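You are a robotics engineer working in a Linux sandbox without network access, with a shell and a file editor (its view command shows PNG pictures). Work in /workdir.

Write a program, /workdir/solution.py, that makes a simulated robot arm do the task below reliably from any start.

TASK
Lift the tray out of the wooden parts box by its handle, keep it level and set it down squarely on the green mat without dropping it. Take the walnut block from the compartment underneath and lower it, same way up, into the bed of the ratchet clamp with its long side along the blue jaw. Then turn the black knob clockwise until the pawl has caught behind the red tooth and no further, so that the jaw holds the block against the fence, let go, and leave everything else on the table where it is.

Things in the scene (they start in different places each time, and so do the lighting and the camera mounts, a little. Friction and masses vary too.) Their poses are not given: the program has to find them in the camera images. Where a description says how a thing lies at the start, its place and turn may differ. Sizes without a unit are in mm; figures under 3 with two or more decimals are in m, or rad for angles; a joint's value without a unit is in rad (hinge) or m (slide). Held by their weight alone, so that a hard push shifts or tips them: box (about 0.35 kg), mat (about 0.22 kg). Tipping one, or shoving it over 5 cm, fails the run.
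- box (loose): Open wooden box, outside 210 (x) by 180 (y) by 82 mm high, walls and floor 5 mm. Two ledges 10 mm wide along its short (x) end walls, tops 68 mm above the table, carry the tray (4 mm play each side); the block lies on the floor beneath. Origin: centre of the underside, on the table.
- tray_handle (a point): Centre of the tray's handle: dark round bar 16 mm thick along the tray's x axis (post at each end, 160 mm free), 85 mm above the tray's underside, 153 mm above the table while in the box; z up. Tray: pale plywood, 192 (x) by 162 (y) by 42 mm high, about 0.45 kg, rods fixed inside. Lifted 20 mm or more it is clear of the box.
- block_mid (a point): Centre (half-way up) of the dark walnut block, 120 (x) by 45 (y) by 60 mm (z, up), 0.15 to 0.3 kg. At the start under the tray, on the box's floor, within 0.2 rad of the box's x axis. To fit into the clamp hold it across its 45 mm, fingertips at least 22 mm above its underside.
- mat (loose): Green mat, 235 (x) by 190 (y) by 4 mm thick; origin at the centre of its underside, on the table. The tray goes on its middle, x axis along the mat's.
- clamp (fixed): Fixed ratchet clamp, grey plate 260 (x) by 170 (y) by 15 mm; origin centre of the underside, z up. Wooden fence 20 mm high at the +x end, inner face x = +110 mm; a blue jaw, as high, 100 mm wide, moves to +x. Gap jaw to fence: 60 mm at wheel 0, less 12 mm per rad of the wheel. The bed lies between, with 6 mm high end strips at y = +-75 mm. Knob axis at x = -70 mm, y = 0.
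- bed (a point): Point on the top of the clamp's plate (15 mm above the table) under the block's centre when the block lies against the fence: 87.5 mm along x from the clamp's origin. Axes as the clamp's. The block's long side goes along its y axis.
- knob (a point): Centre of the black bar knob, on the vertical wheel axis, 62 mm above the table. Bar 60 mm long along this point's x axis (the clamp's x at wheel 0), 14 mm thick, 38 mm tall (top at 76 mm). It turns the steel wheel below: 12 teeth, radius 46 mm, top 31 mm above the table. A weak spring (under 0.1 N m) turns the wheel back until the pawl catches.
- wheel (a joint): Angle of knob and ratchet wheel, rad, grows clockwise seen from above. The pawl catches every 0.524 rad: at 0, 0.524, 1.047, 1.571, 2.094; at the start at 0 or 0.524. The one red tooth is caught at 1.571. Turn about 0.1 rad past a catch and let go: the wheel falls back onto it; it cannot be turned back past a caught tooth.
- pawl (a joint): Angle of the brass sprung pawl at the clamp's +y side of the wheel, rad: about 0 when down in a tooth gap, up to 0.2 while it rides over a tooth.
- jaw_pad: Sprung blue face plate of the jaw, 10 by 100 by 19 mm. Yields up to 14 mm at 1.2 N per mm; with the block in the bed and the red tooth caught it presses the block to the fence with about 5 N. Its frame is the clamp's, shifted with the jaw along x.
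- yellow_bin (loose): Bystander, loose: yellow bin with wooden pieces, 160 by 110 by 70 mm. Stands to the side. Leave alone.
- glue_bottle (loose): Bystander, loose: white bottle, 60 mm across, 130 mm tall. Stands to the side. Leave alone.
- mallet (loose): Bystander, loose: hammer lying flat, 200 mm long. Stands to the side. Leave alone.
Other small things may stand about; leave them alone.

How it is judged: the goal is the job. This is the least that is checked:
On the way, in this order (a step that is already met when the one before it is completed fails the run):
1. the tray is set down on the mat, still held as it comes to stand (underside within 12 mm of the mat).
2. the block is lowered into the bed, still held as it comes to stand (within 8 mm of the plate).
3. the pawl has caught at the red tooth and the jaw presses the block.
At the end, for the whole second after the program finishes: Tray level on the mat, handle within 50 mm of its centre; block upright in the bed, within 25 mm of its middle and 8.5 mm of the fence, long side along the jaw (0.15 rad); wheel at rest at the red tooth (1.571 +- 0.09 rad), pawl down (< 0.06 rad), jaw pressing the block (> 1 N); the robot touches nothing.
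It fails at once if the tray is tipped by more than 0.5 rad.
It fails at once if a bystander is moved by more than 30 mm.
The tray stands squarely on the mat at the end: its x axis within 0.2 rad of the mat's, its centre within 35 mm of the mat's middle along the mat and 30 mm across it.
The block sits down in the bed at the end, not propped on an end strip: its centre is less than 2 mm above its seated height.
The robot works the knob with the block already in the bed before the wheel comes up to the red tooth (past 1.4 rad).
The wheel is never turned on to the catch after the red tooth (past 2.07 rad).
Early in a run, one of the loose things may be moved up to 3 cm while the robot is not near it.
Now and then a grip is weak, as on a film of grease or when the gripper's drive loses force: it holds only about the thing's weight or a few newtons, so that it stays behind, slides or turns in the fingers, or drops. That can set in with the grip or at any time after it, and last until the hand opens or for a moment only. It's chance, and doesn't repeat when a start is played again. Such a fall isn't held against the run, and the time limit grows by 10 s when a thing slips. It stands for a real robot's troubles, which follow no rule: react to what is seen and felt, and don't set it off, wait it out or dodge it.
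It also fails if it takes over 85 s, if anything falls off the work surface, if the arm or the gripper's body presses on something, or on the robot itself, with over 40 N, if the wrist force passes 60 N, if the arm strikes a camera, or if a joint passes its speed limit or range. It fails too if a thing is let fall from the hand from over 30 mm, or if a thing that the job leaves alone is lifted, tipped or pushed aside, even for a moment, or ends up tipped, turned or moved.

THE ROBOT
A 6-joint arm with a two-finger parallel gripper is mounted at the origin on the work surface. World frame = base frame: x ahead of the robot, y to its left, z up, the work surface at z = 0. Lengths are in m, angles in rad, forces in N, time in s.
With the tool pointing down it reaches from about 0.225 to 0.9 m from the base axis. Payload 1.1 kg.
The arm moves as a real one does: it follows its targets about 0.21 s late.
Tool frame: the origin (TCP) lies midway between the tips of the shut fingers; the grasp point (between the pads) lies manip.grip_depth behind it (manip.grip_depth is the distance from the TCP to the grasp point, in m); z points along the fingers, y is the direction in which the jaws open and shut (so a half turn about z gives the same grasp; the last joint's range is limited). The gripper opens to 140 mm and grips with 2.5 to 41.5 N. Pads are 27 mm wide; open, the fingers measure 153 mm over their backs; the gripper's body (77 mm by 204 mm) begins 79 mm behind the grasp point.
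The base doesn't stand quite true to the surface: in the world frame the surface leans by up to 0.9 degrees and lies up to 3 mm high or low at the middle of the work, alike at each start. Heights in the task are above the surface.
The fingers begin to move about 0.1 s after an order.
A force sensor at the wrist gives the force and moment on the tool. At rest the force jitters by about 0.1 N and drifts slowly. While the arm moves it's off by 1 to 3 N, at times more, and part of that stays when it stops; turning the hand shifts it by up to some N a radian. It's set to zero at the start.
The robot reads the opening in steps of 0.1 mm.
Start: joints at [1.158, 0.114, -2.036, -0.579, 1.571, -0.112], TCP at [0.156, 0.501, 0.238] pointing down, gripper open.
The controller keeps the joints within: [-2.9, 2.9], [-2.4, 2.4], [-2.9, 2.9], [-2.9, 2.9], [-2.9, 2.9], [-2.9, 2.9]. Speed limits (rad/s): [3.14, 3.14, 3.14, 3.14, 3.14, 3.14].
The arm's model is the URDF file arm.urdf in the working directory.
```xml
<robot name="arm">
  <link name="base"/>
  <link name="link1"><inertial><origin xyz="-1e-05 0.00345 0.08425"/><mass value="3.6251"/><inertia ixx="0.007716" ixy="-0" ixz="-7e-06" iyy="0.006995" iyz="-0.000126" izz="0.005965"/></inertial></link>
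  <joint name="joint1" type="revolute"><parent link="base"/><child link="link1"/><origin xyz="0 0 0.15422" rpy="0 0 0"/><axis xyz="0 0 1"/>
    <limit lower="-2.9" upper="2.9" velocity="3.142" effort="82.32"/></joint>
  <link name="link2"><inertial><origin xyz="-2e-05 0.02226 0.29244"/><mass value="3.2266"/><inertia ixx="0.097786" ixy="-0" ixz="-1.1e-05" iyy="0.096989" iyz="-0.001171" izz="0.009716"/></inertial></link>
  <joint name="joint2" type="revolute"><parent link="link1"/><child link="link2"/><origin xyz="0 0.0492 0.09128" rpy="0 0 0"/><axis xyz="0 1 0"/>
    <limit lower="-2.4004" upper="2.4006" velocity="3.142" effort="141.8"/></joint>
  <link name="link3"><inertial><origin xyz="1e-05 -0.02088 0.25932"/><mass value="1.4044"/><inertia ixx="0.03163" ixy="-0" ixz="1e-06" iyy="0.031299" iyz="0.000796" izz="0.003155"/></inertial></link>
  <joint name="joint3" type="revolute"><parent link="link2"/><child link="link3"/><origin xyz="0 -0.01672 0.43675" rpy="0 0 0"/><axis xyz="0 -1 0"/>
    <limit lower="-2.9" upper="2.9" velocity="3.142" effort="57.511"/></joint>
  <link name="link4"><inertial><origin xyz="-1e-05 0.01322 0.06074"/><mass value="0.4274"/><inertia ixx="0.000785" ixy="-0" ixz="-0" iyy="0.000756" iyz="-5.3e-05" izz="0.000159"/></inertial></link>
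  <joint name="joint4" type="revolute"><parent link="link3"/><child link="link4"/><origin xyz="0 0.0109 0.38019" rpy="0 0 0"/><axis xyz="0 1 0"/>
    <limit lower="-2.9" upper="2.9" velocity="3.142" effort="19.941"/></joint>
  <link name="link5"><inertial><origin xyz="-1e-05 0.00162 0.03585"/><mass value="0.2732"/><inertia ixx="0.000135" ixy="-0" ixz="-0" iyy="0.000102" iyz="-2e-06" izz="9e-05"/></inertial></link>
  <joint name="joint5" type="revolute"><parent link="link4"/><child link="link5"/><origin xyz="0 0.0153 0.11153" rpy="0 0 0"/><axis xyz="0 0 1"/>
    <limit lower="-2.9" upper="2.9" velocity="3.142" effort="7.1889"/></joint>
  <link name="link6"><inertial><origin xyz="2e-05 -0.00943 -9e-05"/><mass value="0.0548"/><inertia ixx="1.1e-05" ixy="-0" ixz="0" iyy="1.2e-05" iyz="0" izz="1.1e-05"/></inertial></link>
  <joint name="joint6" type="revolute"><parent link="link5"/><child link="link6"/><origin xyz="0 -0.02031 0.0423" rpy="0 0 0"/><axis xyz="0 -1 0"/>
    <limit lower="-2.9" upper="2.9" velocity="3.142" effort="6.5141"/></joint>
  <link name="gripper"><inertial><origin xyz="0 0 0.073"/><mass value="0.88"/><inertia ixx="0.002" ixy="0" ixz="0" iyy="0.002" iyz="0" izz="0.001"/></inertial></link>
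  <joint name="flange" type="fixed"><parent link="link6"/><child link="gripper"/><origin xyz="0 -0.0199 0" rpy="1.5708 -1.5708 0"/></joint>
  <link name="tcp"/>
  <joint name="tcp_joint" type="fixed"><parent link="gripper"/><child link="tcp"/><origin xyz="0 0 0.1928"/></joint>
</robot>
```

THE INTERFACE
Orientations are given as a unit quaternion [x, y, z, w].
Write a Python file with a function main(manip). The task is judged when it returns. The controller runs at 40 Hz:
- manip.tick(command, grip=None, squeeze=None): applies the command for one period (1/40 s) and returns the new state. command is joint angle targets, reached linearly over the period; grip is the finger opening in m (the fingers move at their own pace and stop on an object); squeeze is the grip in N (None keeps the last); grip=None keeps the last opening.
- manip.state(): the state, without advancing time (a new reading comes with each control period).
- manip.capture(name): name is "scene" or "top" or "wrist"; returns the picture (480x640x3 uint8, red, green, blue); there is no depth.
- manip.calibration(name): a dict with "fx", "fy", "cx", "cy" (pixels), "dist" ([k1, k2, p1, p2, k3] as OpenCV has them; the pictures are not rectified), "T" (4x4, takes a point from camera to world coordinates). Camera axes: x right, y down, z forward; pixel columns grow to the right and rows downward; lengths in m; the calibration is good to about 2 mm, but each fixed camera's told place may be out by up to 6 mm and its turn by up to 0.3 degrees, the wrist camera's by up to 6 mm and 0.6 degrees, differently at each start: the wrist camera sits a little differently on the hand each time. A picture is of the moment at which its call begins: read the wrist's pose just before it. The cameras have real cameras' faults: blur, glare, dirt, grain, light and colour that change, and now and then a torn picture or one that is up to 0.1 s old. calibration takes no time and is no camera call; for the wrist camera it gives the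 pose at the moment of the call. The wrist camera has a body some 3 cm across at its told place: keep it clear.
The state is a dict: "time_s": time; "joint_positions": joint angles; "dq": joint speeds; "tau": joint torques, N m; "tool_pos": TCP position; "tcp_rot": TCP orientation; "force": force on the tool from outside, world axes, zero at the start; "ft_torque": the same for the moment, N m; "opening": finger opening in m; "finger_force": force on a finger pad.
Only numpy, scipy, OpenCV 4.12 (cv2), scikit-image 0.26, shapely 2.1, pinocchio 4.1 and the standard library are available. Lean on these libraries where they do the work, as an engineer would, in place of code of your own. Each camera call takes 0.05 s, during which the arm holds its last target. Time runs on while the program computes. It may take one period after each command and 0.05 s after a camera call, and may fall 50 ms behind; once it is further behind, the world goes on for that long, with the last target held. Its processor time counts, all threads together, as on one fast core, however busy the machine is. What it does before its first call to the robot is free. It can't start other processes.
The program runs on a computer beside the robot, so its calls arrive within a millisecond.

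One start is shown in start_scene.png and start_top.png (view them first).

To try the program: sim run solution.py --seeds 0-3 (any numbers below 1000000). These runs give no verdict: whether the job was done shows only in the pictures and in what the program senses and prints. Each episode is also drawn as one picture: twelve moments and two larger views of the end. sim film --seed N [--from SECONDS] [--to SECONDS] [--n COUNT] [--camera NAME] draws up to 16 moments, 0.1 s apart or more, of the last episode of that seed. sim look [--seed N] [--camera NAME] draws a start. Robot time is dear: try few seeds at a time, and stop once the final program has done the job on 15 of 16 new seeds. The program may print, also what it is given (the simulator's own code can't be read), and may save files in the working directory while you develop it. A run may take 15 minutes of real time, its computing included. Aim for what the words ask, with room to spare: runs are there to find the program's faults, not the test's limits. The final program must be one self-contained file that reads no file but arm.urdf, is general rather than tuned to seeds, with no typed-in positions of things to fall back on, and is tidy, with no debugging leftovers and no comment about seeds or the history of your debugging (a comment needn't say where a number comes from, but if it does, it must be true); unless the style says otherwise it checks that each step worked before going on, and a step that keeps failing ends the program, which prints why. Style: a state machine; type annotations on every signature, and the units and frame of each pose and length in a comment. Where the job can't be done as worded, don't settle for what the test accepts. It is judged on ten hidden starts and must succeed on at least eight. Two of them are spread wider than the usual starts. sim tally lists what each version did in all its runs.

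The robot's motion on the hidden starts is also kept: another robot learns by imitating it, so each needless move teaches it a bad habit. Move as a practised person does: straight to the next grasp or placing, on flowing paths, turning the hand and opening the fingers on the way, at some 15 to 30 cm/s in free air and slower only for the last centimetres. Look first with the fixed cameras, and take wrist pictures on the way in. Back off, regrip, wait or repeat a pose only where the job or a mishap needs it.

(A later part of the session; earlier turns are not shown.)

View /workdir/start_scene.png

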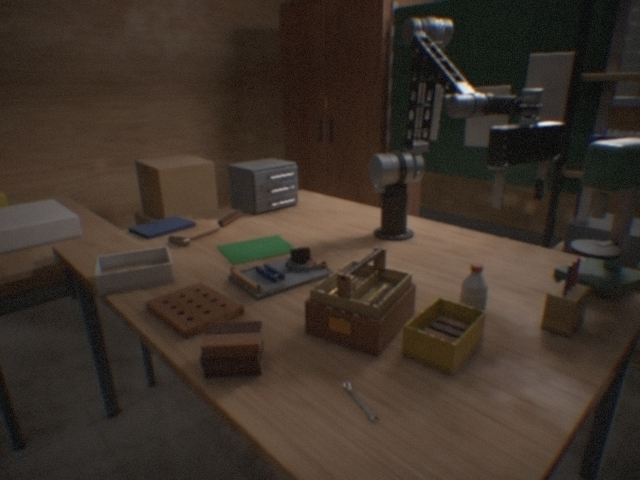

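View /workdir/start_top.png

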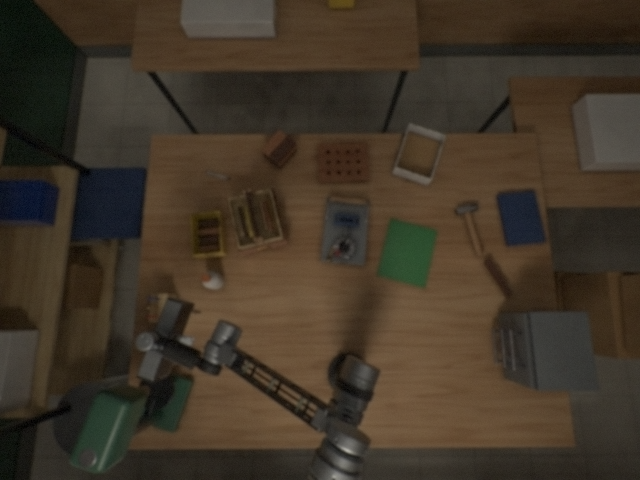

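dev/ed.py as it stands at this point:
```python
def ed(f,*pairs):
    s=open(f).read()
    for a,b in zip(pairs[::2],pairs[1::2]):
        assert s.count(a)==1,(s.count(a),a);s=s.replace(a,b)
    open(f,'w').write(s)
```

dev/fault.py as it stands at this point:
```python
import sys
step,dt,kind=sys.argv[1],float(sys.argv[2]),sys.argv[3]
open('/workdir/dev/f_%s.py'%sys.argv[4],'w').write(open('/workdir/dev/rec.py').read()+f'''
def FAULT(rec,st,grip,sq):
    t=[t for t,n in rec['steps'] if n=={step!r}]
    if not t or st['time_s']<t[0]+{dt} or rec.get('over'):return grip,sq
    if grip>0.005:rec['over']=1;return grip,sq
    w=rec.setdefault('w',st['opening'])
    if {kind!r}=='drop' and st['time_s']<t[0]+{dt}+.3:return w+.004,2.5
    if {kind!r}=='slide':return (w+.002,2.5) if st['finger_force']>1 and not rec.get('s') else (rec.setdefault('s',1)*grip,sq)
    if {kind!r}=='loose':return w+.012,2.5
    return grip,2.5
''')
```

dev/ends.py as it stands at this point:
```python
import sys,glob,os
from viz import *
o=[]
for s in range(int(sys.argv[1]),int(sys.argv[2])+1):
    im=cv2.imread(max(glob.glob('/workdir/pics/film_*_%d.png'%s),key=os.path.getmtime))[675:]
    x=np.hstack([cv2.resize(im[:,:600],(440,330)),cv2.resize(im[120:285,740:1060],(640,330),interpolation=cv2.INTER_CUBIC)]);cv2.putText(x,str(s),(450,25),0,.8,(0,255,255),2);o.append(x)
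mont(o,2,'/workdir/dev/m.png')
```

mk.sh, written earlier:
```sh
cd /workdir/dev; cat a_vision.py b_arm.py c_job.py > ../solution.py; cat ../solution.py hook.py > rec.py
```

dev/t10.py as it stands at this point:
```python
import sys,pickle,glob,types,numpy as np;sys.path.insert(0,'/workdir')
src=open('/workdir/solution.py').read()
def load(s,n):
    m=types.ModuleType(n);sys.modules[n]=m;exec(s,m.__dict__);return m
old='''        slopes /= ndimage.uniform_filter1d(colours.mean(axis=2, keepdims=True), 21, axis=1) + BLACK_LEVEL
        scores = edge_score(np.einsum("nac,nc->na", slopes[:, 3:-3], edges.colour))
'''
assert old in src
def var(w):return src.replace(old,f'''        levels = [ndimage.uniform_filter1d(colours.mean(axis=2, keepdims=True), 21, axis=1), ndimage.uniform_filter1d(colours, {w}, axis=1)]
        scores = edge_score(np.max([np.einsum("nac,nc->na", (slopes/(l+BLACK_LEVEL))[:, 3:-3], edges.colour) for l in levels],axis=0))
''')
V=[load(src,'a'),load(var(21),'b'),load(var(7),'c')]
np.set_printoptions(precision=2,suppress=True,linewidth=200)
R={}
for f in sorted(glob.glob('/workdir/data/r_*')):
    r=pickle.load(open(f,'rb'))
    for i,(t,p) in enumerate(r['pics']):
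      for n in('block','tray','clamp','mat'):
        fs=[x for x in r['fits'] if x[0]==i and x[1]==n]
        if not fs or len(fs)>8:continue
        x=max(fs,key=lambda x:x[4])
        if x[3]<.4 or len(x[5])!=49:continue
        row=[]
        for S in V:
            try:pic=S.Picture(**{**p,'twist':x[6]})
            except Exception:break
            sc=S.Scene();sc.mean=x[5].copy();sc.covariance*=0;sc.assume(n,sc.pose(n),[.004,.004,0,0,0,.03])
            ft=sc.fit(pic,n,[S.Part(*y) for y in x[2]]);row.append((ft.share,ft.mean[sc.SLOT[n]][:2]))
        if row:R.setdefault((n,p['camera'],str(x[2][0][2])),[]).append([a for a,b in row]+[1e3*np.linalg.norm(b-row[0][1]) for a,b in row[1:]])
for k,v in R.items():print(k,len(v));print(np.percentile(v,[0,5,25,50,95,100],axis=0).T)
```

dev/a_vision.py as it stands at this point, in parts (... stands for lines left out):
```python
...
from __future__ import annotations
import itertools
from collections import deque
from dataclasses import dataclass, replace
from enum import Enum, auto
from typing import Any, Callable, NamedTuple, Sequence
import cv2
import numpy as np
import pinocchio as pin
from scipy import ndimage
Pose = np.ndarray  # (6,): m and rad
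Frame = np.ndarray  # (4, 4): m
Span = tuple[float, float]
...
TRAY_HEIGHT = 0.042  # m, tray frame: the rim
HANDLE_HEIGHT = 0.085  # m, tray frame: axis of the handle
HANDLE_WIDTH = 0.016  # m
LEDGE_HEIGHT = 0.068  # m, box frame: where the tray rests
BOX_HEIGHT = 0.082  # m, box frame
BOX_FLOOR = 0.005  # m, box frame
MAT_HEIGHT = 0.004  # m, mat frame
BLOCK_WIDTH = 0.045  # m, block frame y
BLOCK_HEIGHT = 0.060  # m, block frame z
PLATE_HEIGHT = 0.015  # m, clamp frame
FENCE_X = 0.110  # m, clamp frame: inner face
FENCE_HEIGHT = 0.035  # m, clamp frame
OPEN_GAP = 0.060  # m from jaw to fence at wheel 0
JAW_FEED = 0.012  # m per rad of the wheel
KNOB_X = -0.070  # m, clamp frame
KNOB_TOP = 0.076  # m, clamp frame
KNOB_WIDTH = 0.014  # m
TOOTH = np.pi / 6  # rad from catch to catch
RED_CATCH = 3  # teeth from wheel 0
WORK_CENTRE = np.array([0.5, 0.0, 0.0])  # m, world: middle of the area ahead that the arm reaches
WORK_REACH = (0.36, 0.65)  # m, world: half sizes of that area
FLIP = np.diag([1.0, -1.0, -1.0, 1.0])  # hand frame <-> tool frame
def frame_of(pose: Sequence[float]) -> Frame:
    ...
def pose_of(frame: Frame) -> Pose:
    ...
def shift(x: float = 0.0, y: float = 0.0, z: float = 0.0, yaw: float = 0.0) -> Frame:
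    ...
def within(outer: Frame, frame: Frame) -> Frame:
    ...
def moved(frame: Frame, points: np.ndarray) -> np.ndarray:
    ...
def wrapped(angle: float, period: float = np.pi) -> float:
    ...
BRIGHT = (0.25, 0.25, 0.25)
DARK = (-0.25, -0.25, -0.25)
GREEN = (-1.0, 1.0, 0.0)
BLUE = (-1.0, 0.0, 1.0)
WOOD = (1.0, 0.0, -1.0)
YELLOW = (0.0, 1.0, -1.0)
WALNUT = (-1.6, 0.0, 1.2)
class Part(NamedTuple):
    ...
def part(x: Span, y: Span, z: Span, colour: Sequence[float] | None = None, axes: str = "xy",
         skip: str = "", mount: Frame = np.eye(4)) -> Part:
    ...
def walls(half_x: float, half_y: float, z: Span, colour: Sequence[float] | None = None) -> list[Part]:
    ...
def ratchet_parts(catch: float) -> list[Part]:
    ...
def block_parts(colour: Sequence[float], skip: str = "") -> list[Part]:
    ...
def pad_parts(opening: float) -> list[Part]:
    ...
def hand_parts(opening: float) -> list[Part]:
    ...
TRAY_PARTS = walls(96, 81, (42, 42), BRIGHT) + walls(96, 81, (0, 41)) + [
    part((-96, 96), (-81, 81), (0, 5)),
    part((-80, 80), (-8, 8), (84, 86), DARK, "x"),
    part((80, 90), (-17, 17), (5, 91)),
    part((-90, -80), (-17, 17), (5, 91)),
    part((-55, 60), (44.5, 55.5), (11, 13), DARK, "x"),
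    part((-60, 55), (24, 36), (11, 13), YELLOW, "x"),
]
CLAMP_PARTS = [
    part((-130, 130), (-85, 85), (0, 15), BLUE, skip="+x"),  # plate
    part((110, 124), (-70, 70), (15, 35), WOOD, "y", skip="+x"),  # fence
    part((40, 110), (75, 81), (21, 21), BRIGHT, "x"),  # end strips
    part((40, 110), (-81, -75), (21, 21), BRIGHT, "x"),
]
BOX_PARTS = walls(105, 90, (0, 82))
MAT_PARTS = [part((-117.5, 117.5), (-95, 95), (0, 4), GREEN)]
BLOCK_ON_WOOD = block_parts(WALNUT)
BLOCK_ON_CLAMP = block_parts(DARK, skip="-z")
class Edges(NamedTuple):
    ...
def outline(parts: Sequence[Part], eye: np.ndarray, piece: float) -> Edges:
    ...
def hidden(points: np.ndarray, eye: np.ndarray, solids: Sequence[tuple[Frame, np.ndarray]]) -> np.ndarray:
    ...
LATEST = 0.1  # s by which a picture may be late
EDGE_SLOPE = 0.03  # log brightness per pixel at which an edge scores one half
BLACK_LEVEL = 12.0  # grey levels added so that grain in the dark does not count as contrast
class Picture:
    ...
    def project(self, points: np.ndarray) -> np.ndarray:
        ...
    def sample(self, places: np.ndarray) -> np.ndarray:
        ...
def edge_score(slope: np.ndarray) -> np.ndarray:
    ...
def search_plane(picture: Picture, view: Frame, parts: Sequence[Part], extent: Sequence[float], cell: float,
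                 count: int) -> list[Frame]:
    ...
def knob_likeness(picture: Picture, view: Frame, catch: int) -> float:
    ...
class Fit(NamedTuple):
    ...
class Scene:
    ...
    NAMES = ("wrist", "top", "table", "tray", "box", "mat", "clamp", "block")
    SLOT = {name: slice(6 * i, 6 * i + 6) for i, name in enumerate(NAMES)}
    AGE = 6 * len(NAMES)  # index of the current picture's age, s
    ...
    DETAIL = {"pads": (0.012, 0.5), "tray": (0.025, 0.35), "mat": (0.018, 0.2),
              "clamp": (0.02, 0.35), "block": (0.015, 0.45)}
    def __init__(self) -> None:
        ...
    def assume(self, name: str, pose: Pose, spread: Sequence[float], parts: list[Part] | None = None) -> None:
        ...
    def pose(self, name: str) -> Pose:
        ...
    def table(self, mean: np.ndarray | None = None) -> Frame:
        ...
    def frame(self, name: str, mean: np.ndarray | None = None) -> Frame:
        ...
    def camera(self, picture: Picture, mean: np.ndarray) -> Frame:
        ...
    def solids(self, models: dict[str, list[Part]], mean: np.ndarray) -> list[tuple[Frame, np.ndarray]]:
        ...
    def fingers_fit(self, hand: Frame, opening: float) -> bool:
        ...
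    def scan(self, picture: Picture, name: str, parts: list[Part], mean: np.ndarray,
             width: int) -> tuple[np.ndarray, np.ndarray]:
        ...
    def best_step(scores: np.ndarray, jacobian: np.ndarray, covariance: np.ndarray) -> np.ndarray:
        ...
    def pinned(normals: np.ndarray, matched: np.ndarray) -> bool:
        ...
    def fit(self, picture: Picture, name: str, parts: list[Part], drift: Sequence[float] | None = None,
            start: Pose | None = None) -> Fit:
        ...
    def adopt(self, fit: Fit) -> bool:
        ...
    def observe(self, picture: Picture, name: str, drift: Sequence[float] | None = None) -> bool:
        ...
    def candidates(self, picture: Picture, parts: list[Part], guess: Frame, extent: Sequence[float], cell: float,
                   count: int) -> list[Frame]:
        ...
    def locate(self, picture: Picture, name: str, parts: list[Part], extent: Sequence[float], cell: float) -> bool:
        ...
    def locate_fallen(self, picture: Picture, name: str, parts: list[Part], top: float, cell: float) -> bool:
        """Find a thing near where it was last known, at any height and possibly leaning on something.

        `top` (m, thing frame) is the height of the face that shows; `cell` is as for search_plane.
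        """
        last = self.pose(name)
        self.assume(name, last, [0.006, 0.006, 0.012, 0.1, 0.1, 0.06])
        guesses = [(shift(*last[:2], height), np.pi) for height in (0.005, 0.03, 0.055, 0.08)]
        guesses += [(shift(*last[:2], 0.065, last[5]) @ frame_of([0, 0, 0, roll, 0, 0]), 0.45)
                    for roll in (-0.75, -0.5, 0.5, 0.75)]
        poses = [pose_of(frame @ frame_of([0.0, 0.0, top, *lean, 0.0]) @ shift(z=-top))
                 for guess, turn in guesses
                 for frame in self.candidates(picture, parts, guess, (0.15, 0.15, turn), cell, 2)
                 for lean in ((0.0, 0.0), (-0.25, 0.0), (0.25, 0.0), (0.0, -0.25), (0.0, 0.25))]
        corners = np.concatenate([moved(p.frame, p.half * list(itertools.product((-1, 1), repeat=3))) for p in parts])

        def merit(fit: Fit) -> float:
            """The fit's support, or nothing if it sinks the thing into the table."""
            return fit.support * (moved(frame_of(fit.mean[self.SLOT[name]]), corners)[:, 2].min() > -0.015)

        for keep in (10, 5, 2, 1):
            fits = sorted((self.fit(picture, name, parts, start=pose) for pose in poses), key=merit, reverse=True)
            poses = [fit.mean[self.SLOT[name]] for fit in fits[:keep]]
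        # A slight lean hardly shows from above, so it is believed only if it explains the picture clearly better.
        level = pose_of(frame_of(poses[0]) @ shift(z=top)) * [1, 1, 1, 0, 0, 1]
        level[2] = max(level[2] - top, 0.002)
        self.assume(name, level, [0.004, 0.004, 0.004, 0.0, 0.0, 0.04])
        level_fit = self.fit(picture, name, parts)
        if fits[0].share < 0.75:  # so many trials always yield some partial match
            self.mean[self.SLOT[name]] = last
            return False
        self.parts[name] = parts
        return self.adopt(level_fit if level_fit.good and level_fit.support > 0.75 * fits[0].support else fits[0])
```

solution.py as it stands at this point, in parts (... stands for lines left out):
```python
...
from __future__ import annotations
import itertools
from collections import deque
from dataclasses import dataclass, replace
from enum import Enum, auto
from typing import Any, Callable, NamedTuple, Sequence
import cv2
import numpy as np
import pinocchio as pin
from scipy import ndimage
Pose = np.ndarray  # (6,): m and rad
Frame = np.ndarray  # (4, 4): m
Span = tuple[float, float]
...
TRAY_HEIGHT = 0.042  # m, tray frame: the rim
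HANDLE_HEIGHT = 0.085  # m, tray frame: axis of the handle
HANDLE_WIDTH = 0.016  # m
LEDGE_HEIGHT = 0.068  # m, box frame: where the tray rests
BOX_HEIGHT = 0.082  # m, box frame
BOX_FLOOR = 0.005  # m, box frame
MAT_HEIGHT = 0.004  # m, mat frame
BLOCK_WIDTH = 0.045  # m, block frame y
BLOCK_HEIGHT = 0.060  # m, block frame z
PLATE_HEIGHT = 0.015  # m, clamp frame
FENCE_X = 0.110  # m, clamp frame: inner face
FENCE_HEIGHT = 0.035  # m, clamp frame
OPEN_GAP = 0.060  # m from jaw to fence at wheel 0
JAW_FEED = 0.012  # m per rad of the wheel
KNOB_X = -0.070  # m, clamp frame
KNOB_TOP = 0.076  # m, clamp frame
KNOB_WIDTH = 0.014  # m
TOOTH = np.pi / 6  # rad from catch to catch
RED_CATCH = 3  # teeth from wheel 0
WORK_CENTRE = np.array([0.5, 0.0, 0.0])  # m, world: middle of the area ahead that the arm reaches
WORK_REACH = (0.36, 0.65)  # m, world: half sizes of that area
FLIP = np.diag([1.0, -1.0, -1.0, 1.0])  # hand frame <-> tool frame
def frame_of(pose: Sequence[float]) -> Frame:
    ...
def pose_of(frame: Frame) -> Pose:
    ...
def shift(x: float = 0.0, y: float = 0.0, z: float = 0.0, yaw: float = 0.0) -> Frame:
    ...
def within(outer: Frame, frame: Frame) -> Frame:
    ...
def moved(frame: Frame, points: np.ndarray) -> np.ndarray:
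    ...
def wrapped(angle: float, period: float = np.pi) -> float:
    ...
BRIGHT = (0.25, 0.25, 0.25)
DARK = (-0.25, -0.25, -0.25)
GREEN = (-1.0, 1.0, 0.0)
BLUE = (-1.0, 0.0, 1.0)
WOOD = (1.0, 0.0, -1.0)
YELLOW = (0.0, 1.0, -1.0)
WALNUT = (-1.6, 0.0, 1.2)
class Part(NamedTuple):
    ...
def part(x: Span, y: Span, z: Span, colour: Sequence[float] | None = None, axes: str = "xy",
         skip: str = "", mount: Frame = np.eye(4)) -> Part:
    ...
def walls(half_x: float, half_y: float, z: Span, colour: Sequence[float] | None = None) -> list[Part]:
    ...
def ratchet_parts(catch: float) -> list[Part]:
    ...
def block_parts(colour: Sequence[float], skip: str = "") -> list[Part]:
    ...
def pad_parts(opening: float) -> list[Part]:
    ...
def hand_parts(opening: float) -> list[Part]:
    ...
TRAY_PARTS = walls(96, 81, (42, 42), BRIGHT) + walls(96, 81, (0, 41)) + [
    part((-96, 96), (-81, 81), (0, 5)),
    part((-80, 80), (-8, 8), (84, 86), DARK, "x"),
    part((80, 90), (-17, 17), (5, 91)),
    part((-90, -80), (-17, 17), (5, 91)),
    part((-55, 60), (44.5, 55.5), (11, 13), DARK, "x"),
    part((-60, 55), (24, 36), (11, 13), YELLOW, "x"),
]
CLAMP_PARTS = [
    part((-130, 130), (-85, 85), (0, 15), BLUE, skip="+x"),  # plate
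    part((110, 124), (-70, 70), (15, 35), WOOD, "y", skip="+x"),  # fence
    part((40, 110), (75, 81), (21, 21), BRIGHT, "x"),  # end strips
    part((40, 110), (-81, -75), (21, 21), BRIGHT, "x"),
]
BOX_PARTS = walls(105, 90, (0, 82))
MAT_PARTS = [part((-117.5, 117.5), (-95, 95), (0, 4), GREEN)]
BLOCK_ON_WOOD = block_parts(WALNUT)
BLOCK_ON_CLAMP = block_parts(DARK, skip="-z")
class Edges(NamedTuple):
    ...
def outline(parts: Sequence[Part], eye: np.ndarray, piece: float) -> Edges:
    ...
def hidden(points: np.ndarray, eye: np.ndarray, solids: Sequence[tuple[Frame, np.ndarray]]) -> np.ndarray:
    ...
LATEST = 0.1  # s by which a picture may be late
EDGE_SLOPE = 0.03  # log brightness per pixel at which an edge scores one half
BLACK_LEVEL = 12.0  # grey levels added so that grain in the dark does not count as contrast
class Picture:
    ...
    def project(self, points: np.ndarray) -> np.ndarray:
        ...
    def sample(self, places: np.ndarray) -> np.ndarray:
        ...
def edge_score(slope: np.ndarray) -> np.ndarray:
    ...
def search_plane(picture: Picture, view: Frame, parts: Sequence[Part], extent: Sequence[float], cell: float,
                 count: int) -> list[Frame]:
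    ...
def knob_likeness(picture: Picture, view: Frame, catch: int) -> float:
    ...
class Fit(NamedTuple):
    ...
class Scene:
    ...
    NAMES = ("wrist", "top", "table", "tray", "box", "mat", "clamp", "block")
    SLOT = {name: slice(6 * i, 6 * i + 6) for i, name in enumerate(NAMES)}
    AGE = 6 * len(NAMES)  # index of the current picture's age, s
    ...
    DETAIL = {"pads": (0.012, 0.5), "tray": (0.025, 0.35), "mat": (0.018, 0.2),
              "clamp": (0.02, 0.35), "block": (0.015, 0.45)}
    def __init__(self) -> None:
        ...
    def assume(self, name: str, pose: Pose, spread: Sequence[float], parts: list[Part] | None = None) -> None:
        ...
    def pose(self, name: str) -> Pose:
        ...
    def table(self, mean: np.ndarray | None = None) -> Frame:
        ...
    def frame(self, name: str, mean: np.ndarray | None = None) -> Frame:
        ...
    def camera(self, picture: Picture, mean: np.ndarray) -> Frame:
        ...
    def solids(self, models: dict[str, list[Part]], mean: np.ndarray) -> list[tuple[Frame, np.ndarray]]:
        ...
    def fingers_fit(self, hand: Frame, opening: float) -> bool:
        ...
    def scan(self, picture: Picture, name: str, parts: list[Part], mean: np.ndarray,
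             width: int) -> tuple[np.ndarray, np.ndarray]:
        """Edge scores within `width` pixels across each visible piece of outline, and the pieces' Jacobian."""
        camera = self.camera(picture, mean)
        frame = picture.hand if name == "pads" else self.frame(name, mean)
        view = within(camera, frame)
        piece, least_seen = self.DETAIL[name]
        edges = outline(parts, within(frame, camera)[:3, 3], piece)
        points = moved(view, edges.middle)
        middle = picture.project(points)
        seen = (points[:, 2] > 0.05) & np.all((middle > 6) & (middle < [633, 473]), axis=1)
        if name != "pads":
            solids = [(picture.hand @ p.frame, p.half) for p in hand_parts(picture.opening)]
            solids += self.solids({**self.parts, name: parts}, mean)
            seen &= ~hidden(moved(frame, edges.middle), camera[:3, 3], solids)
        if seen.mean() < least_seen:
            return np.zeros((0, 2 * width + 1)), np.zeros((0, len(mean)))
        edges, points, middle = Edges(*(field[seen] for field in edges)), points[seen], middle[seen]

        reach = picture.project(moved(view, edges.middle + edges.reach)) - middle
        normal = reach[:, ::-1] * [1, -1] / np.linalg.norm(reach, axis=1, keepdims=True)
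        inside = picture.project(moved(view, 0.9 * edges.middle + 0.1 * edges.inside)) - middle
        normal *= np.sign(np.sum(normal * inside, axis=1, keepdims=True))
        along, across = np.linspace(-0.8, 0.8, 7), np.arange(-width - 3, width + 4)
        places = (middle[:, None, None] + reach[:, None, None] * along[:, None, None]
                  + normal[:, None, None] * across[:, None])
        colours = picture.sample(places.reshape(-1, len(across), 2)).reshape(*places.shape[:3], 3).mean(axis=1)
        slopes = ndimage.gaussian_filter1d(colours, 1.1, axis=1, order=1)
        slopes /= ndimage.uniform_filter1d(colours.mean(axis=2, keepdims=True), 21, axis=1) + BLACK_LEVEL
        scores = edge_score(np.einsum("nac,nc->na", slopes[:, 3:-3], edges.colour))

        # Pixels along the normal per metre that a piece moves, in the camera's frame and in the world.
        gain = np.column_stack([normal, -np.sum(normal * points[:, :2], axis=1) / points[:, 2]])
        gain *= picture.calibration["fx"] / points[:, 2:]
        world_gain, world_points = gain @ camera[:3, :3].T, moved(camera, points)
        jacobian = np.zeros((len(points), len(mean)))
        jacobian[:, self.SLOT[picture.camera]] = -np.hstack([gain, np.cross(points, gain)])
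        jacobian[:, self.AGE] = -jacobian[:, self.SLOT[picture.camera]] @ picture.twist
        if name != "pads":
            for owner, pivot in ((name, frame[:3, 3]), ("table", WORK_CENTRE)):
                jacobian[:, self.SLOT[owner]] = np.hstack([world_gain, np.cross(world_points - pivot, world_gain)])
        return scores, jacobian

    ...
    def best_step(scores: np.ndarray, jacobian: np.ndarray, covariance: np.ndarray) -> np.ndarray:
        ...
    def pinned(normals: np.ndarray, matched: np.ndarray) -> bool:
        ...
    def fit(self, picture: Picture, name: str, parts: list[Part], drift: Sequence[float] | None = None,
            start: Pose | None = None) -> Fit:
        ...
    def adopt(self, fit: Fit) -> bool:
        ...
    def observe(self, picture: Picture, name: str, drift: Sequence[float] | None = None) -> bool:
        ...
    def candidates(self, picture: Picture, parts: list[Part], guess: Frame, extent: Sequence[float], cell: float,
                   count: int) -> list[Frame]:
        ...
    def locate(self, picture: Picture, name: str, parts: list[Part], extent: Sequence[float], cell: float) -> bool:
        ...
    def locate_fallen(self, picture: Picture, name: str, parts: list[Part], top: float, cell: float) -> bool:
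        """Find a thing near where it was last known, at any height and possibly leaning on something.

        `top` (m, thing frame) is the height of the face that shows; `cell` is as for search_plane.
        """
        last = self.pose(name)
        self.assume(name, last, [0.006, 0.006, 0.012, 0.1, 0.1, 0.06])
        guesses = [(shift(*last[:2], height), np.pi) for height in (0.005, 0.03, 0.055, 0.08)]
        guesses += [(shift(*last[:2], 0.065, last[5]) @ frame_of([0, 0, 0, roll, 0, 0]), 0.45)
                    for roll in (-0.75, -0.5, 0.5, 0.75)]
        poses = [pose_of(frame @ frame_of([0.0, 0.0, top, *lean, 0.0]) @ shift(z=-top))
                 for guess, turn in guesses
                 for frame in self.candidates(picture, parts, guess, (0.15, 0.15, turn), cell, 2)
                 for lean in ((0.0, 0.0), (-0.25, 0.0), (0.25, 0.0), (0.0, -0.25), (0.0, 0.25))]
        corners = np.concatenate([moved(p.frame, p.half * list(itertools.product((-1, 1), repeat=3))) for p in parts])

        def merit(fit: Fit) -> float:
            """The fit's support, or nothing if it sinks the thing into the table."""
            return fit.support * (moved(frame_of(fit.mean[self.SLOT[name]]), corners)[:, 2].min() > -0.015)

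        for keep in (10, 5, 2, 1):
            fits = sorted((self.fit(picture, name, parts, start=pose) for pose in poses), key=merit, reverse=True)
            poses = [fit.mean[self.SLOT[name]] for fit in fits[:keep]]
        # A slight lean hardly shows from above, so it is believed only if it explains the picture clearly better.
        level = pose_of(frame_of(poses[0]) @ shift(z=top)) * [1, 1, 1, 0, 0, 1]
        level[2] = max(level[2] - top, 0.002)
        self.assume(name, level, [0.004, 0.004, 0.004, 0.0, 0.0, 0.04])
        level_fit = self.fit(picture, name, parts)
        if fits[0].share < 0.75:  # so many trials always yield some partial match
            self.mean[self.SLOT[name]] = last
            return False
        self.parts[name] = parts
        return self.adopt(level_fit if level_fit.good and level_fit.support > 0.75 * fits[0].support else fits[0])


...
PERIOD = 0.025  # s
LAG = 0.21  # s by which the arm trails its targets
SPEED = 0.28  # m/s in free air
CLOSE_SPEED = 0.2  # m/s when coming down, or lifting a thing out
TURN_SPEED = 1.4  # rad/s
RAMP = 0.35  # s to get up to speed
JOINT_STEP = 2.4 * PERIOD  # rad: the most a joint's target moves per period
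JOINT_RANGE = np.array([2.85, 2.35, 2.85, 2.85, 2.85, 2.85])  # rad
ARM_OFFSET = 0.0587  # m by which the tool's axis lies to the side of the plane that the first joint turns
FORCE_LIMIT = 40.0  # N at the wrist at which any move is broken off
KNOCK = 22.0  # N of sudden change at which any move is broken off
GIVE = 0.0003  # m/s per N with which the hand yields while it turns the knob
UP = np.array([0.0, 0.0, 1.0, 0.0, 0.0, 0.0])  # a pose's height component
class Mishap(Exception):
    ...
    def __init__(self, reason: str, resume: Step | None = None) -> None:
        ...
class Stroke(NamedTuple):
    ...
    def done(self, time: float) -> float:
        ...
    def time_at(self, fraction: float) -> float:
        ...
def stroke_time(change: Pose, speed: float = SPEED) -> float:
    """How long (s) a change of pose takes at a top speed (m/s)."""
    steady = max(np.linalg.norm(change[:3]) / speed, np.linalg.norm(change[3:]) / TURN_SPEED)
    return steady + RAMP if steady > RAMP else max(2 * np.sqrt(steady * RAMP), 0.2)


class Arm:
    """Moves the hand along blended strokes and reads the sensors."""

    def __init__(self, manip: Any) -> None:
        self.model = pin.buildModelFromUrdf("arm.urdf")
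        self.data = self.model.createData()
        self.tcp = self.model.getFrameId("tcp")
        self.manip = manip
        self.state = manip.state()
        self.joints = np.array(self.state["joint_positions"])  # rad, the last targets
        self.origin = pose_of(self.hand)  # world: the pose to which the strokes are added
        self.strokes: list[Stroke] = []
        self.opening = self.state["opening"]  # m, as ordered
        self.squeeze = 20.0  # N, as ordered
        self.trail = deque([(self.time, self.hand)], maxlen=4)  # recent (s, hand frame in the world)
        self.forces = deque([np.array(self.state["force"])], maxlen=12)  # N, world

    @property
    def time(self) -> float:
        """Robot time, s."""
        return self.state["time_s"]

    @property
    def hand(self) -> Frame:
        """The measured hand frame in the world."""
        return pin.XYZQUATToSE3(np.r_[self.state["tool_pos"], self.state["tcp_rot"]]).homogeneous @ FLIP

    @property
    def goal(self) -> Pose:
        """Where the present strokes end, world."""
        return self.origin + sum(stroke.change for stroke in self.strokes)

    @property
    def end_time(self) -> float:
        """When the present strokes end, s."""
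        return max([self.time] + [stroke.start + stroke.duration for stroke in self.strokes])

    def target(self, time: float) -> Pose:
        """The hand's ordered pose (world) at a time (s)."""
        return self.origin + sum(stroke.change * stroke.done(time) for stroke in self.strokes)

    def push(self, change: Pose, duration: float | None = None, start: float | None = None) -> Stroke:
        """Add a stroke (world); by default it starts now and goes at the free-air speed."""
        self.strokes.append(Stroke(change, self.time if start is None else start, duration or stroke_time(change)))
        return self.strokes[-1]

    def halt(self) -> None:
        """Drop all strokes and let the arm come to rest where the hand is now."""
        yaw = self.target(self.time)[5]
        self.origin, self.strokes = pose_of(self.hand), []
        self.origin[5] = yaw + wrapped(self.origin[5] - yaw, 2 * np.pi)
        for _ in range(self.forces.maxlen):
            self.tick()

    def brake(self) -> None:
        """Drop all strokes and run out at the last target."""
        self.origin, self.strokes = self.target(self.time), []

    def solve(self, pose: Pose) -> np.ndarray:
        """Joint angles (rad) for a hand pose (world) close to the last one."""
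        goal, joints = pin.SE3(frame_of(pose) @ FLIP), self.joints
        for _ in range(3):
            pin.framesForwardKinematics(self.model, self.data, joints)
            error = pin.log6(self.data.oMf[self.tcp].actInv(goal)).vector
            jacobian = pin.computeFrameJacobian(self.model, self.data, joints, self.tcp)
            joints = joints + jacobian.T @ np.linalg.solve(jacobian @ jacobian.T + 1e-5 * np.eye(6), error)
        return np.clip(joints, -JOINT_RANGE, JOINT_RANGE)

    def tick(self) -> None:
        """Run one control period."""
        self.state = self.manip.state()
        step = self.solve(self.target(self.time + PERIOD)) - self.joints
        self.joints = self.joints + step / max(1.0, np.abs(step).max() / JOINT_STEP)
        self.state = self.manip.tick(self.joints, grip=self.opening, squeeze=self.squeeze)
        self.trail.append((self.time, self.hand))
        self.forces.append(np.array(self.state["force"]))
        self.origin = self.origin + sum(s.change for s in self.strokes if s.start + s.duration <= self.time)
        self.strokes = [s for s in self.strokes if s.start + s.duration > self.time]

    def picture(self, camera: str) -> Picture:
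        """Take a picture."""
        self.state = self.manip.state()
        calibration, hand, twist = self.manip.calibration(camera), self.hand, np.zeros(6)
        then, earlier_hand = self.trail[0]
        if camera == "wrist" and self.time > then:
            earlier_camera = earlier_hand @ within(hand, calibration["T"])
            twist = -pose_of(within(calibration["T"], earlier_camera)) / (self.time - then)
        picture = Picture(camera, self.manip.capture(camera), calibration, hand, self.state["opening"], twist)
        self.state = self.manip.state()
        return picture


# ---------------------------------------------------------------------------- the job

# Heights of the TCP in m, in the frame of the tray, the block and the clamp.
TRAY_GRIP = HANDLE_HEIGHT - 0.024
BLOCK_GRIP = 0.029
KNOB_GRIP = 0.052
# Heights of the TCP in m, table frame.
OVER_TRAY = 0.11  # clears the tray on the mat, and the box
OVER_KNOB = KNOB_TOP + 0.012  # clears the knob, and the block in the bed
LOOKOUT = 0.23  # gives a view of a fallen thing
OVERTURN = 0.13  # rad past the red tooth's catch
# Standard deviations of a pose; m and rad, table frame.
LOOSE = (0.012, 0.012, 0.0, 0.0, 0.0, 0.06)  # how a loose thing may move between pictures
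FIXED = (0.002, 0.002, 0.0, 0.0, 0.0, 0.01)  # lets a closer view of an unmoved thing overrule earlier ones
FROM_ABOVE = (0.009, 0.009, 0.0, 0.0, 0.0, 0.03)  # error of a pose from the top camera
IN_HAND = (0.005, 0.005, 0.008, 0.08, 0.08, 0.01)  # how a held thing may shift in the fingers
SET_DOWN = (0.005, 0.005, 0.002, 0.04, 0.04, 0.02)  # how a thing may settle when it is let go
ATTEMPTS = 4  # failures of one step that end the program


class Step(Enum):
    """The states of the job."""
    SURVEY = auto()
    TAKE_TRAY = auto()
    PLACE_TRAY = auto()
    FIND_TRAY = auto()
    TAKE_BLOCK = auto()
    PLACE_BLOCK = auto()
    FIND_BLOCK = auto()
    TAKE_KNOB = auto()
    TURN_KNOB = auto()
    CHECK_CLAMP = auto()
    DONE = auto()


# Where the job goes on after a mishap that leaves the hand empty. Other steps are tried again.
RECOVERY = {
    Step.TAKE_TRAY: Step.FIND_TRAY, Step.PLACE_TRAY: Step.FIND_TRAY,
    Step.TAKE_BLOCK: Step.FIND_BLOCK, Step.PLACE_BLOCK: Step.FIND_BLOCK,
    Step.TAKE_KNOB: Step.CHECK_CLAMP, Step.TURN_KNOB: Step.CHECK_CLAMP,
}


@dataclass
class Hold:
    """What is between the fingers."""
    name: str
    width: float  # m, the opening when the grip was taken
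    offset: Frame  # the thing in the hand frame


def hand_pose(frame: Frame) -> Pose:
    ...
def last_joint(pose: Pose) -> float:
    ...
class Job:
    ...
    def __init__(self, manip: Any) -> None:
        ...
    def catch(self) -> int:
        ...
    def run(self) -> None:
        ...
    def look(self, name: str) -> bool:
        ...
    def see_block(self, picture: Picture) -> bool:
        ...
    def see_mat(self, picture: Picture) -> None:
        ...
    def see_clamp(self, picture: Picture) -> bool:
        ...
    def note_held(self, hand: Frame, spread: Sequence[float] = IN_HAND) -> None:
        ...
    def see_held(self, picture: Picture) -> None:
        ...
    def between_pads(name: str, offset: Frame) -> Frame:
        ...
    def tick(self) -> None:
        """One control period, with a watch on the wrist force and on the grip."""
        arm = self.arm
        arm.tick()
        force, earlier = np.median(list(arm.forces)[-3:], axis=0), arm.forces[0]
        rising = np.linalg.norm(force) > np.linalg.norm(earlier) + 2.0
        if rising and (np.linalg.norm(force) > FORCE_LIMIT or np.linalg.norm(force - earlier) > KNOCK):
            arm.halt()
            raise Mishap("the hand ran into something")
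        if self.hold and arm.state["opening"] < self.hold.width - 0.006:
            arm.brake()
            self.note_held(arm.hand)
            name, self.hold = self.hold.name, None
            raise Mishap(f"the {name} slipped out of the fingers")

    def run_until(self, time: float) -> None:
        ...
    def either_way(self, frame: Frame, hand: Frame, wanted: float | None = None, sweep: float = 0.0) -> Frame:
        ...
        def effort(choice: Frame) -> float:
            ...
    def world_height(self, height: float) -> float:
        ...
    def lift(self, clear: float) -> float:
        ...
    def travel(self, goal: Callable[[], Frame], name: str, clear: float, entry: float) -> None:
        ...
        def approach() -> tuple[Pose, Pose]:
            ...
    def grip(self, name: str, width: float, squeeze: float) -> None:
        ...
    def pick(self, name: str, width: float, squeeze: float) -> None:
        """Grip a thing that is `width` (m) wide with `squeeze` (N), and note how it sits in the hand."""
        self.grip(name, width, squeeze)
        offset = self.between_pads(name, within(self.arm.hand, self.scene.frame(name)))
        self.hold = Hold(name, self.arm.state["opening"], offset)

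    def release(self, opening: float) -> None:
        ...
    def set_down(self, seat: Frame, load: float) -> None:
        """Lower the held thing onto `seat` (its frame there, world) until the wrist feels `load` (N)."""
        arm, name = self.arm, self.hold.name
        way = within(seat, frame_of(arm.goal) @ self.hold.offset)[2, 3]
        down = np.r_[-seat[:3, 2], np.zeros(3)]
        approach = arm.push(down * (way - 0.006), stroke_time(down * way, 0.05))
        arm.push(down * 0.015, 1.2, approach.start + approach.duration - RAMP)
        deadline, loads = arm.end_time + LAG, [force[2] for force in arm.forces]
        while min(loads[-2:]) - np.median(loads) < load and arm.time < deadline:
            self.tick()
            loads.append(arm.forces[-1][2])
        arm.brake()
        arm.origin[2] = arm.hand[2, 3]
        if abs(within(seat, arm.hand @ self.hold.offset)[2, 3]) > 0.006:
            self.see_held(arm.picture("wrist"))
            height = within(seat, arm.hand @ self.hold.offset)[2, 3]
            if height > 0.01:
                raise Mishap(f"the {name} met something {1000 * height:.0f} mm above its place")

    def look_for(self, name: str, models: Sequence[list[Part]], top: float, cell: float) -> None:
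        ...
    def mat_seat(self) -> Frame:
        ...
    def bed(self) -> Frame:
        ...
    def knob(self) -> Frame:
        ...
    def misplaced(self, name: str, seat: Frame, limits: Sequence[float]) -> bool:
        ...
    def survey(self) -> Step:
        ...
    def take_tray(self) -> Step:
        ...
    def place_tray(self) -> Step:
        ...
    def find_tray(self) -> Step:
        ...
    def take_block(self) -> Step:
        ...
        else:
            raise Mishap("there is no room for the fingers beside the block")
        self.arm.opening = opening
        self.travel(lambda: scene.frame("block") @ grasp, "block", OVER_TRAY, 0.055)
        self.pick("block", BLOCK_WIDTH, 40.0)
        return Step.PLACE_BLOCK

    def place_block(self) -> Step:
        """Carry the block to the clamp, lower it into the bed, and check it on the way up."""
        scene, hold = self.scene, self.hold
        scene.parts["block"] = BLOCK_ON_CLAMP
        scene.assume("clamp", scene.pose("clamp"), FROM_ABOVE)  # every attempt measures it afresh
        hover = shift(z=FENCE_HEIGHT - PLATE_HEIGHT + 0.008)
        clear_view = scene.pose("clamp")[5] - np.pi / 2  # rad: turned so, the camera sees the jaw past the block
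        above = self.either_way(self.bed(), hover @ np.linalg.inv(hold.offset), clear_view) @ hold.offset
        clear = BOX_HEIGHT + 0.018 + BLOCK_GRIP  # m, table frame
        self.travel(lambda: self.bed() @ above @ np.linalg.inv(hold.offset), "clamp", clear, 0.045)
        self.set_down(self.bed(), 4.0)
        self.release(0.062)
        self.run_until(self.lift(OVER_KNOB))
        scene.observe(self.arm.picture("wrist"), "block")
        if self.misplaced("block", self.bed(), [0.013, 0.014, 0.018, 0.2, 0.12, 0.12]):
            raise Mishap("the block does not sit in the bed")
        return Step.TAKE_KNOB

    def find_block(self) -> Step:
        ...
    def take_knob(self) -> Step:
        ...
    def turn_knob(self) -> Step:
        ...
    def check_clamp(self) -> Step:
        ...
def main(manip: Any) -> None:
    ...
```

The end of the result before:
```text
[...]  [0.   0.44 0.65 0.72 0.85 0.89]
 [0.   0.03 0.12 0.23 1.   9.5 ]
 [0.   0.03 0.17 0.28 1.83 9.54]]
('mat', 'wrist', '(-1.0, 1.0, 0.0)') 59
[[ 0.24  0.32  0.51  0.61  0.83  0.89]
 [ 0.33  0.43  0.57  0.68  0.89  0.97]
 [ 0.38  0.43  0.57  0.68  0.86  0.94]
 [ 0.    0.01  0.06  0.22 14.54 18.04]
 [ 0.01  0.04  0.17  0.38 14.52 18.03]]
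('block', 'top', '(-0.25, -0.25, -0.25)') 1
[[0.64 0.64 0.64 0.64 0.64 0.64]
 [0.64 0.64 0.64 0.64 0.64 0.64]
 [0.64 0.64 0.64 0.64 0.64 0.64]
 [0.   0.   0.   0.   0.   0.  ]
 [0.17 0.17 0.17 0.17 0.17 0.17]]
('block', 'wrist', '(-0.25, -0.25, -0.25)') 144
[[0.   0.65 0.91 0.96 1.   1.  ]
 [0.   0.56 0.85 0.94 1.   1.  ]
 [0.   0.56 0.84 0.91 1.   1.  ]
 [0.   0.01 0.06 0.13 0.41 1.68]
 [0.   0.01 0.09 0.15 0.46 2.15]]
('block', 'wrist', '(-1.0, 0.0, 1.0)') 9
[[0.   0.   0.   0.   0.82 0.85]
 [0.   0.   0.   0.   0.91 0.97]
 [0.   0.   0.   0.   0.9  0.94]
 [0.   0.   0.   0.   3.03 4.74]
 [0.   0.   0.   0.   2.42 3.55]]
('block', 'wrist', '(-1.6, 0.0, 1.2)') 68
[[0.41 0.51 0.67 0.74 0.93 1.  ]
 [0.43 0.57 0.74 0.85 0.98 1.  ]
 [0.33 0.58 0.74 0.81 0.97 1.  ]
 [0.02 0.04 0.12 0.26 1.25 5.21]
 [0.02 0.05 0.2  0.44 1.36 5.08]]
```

```bash
cd /workdir/dev; python - <<'E'
from ed import ed
ed('a_vision.py','''        slopes /= ndimage.uniform_filter1d(colours.mean(axis=2, keepdims=True), 21, axis=1) + BLACK_LEVEL
        scores = edge_score(np.einsum("nac,nc->na", slopes[:, 3:-3], edges.colour))
''','''        levels = ndimage.uniform_filter1d(colours, 21, axis=1) + BLACK_LEVEL
        contrast = np.einsum("nac,nc->na", slopes / levels.mean(axis=2, keepdims=True), edges.colour)
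        if parts is BLOCK_ON_WOOD:  # under glare it is lighter than wood in shadow, and only its hue tells
            contrast = np.maximum(contrast, np.einsum("nac,nc->na", slopes / levels, edges.colour))
        scores = edge_score(contrast[:, 3:-3])
''','''        # A slight lean hardly shows from above, so it is believed only if it explains the picture clearly better.
''','','''        return self.adopt(level_fit if level_fit.good and level_fit.support > 0.75 * fits[0].support else fits[0])
''','''        # A slight lean hardly shows from above, and a shadow beside the block can pass for its side.
        slight = name == "block" and np.linalg.norm(poses[0][3:5]) < 0.35
        if slight or (level_fit.good and level_fit.support > 0.75 * fits[0].support):
            return self.adopt(level_fit._replace(good=True))
        return self.adopt(fits[0])
''')
ed('c_job.py','ATTEMPTS = 4','ATTEMPTS = 6',
'''    offset: Frame  # the thing in the hand frame
''','''    offset: Frame  # the thing in the hand frame
    misses: int = 0  # how often it has come down on something else than its place
''',
'''            self.see_held(arm.picture("wrist"))
''','''            arm.halt()
            self.see_held(arm.picture("wrist"))
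''','''            if height > 0.01:
''','''            if height > 0.01:
                self.hold.misses += 1
''','''        hover = shift(z=FENCE_HEIGHT - PLATE_HEIGHT + 0.008)
''','''        aside = (0.0, 0.004, -0.004)[hold.misses % 3]  # m across the bed, after coming down on fence or jaw
        hover = shift(y=aside, z=FENCE_HEIGHT - PLATE_HEIGHT + 0.008)
''','''        self.grip(name, width, squeeze)
''','''        self.grip(name, width, squeeze)
        if name == "block" and self.arm.state["opening"] > width + 0.002:
            raise Mishap("the block is wedged askew between the fingers")
''')
E
sh mk.sh; python - <<'E'
import pickle,glob,numpy as np
o=[]
for f in sorted(glob.glob('/workdir/data/r_*')):
    r=pickle.load(open(f,'rb'))
    for t,n in r.get('steps',[]):
        if n=='place_block':o+=[round(1e3*s['opening'],1) for q,g,sq,s in r['log'] if abs(s['time_s']-t)<.01]
print(o)
E
sed 's/        if fits\[0\].share < 0.75:/        print("   ",round(fits[0].share,2),round(level_fit.share,2),poses[0]*1e3)\n&/' ../solution.py > /tmp/solution.py; sed "s#'/workdir'#'/tmp'#" t8.py > t8b.py; python t8b.py
```

```text
[44.9, 44.8, 44.8, 44.8, 44.8, 44.8, 44.8, 44.8, 44.8, 44.8, 44.8, 44.9, 49.2, 44.8, 44.8, 44.8, 44.8, 44.8, 44.8, 47.4, 44.8, 44.9, 44.8, 44.8, 44.8, 44.8, 44.8, 44.8, 44.8, 44.8, 44.8, 44.8, 44.9, 44.8, 44.8, 44.9, 44.8, 49.7, 49.1]
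    0.97 0.93 [ 581.   47.    7.  -11.   -6. -533.]
../data/r_19152028.pkl 7 tray True [ 581.   47.    7.    0.    0. -534.]
    1.0 0.98 [ 596.  242.   -3.   31.   86. 2872.]
../data/r_19223974.pkl 16 block True [ 601.  240.    1.    0.    0. 2869.]
    0.92 0.9 [ 480. -231.   83.    5.   -8. -430.]
../data/r_19367083.pkl 6 tray True [ 479. -231.   83.    0.    0. -431.]
    0.82 0.83 [606.  14.  83.   1. -10. 187.]
../data/r_19370364.pkl 6 tray True [606.  14.  83.   0.   0. 185.]
    1.0 1.0 [  644.    96.     1.   -12.    -8. -1366.]
../data/r_19428226.pkl 13 block True [  644.    97.     2.     0.     0. -1365.]
    0.93 0.85 [ 566.  176.    3.   32. -145. -956.]
../data/r_19429437.pkl 14 block True [ 557.  174.    1.    0.    0. -968.]
    0.65 0.48 [  573.   -22.    12.  -301.   -16. -1529.]
    1.0 0.69 [ 568.  138.    9. -212.   29. -986.]
../data/r_19432328.pkl 14 block True [ 570.  151.    4.    0.    0. -942.]
    0.5 0.5 [  574.    60.    26.    -6.    -1. -1744.]
    0.42 0.26 [  591.    35.    63.   -82.  -169. -1724.]
../data/r_19632021.pkl 13 block False [ 612.  131.  232.   -0.    0. -666.]
    0.41 0.43 [ 579.   26.   32.  -77. -175. 1417.]
    0.45 0.34 [  589.    58.    54.    28.  -136. -1769.]
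../data/r_19632021.pkl 14 block False [ 613.  133.  233.   -0.   -0. -667.]
    0.48 0.37 [  547.    20.    -3.    45.   183. -1747.]
    0.45 0.39 [ 587.   58.   51.    9.  -99. 1387.]
../data/r_19632021.pkl 15 block False [ 613.  133.  233.   -0.    0. -667.]
    0.48 0.41 [  587.    57.    46.   -16.  -131. -1747.]
    0.42 0.45 [  583.    51.    47.  -123.   -48. -1706.]
../data/r_19632021.pkl 16 block False [ 613.  133.  233.   -0.    0. -667.]
    0.64 0.47 [ 492.  -70.   96. -784.   48. -120.]
../data/r_19679663.pkl 6 tray False [ 517.   -2.  231.   -1.   -0. -172.]
    0.82 0.36 [ 493.  -71.   71. -688.   43. -116.]
../data/r_19679663.pkl 7 tray True [ 493.  -71.   71. -688.   43. -116.]
    0.75 0.39 [ 493.  -75.   51. -390.   26. -106.]
../data/r_19679663.pkl 13 tray True [ 493.  -75.   51. -390.   26. -106.]
    0.6 0.33 [ 495.  -67.   36. -584.   29. 3025.]
../data/r_19679663.pkl 14 tray False [497. -60. 232.  -0.  -0. -81.]
    0.6 0.34 [ 494.  -67.   36. -584.   30. 3025.]
../data/r_19679663.pkl 15 tray False [497. -60. 232.   0.   0. -81.]
    0.92 0.52 [434. 165.  58. 510. -15. 439.]
../data/r_19689608.pkl 6 tray True [434. 165.  58. 510. -15. 439.]
    0.98 0.96 [ 543.  457.    5.    0.  -12. -172.]
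../data/r_20053749.pkl 10 tray True [ 543.  457.    5.    0.    0. -172.]
    0.61 0.61 [  582.   -70.     2.   -27.   330. -1708.]
    0.84 0.77 [  636.   -82.    21.   -45.   -25. -1700.]
../data/r_20092681.pkl 17 block True [  635.   -79.    19.     0.     0. -1699.]
    0.52 0.39 [  634.  -106.    88.  -193.  -529. -1689.]
    0.81 0.7 [  636.   -84.    24.   -71.   -28. -1692.]
../data/r_20092681.pkl 23 block True [  634.   -80.    20.     0.     0. -1690.]
    0.54 0.37 [  633.  -104.    90.  -175.  -556. -1667.]
    0.74 0.7 [ 639.  -71.   10.   94.  -89. 1450.]
../data/r_20092681.pkl 29 block False [  634.   -78.   232.    -1.     1. -1698.]
    0.63 0.46 [  579.   -88.    -5.    18.   350. -1708.]
    0.74 0.7 [  636.   -84.    22.   -63.   -22. -1692.]
../data/r_20092681.pkl 30 block False [  634.   -78.   234.    -0.     0. -1698.]
    0.54 0.39 [  634.  -104.    91.  -164.  -499. -1703.]
    0.72 0.74 [  636.   -84.    22.   -65.   -25. -1690.]
../data/r_20092681.pkl 31 block False [  634.   -78.   234.    -0.     0. -1698.]
    0.98 0.87 [ 488. -258.   -6.   38.  103. -385.]
../data/r_21229517.pkl 13 block True [ 495. -261.    2.    0.    0. -393.]
[(0.8, 0.8, 0.91), (0.9, 0.84, 0.79), (0.85, 0.81, 0.71), (1.0, 0.85, 0.88), (0.95, 0.91, 0.8), (0.85, 0.8, 0.83), (0.85, 0.77, 0.81), (0.9, 0.58, 0.8), (0.9, 0.7, 0.78), (0.95, 0.8, 0.81), (0.9, 0.91, 0.82), (0.95, 0.79, 0.66), (0.95, 0.84, 0.83), (1.0, 0.8, 0.74), (1.0, 0.76, 0.78), (1.0, 0.81, 0.78), (0.95, 0.83, 0.77), (0.75, 0.85, 0.81), (0.95, 0.75, 0.76), (0.85, 0.89, 0.81), (0.6, 0.73, 0.77), (0.85, 0.88, 0.74), (0.9, 0.79, 0.71), (0.8, 0.73, 0.69), (0.9, 0.85, 0.71), (0.8, 0.74, 0.7), (0.9, 0.84, 0.67), (1.0, 0.64, 0.86)]
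```

```bash
cd /workdir/dev; python -c "
from ed import ed
ed('a_vision.py','fits[0].share < 0.75:','fits[0].share < 0.7:')"; sh mk.sh; python fault.py place_block 0.3 drop a; python fault.py place_tray 0.35 drop b; cd ..; sim run dev/f_a.py --seeds 207; sim run dev/f_b.py --seeds 208; cd dev; python ends.py 207 208
```

View /workdir/dev/m.png

```text
seed 207: ran (29.61 s, 1.73 s of it while the program computed)
  peaks (forces smoothed over 0.04 s; joint_speed as a share of its limit): {'wrist_N': 16.52, 'joint_speed': 0.41}
  printed:
      seat tray [ 1.1 -0.2  0.3] {0: 0, 1: 0} held  0.93[  0   1 -14  -2] 0.91[  1   1 -11 -13] 0.93[  1   1 -11 -13]
      placed tray [  4.  -1.   0.  -3. -14.   6.]
    13.1 s, PLACE_BLOCK: the block slipped out of the fingers
      seat block [ 0.4 -0.8  2.9] {0: 4, 1: 2} held  1.00[  1   6 -32   2]* 1.00[  1   0 -36  -6] 1.00[  0  -1 -15   1]
      placed block [ 0. -0.  3. 11. -5. -3.]
    Done after 28.0 s.
      ff  5.28:40 8.93:0 12.21:21 12.23:40 12.63:2 16.79:23 16.82:40 21.92:0 24.94:25 27.14:2
      gaps [(14.2, 1.01)]
    REC 21530884 wrist [ 3.6  5.   2.9  2.8  6.  -0.4] table [  2.3 -11.  -10.3]
seed 207 drawn, picture: /workdir/pics/film_72_207.png
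1 run
seed 208: ran (28.47 s, 2.2 s of it while the program computed)
  peaks (forces smoothed over 0.04 s; joint_speed as a share of its limit): {'wrist_N': 16.06, 'joint_speed': 0.53}
  printed:
    5.1 s, PLACE_TRAY: the tray slipped out of the fingers
      seat tray [ 0.7 -0.5  4.8] {0: 0, 1: 0} held  0.94[ 0  0 -8 -6] 0.85[ -1   0 -10 -14] 0.88[ -1   0  -9 -13]
      placed tray [  5.  -2.   6.  -3. -15.  -1.]
      seat block [ 0.5 -1.4  6.1] {0: 2, 1: 4} held  0.65[ -1  -9   0 -16] 0.45[-1 -7 10 13] 0.00[  0 -22   0   0] 0.30[ -1  -9  -5 -10]
      placed block [ 0. -1.  6. -4. -2. -0.]
    Done after 26.9 s.
      ff  4.18:40 4.63:3 9.29:40 13.49:0 17.49:33 21.65:0 24.25:25 26.00:1
      gaps [(6.3, 1.28), (15.9, 0.13), (16.3, 0.12), (16.6, 0.14), (19.6, 0.13), (19.9, 0.12)]
    REC 21598299 wrist [-2.6  0.8  5.1 -1.2  3.3 -5.7] table [ 2.1 -8.9 -9.8]
seed 208 drawn, picture: /workdir/pics/film_73_208.png
1 run
```

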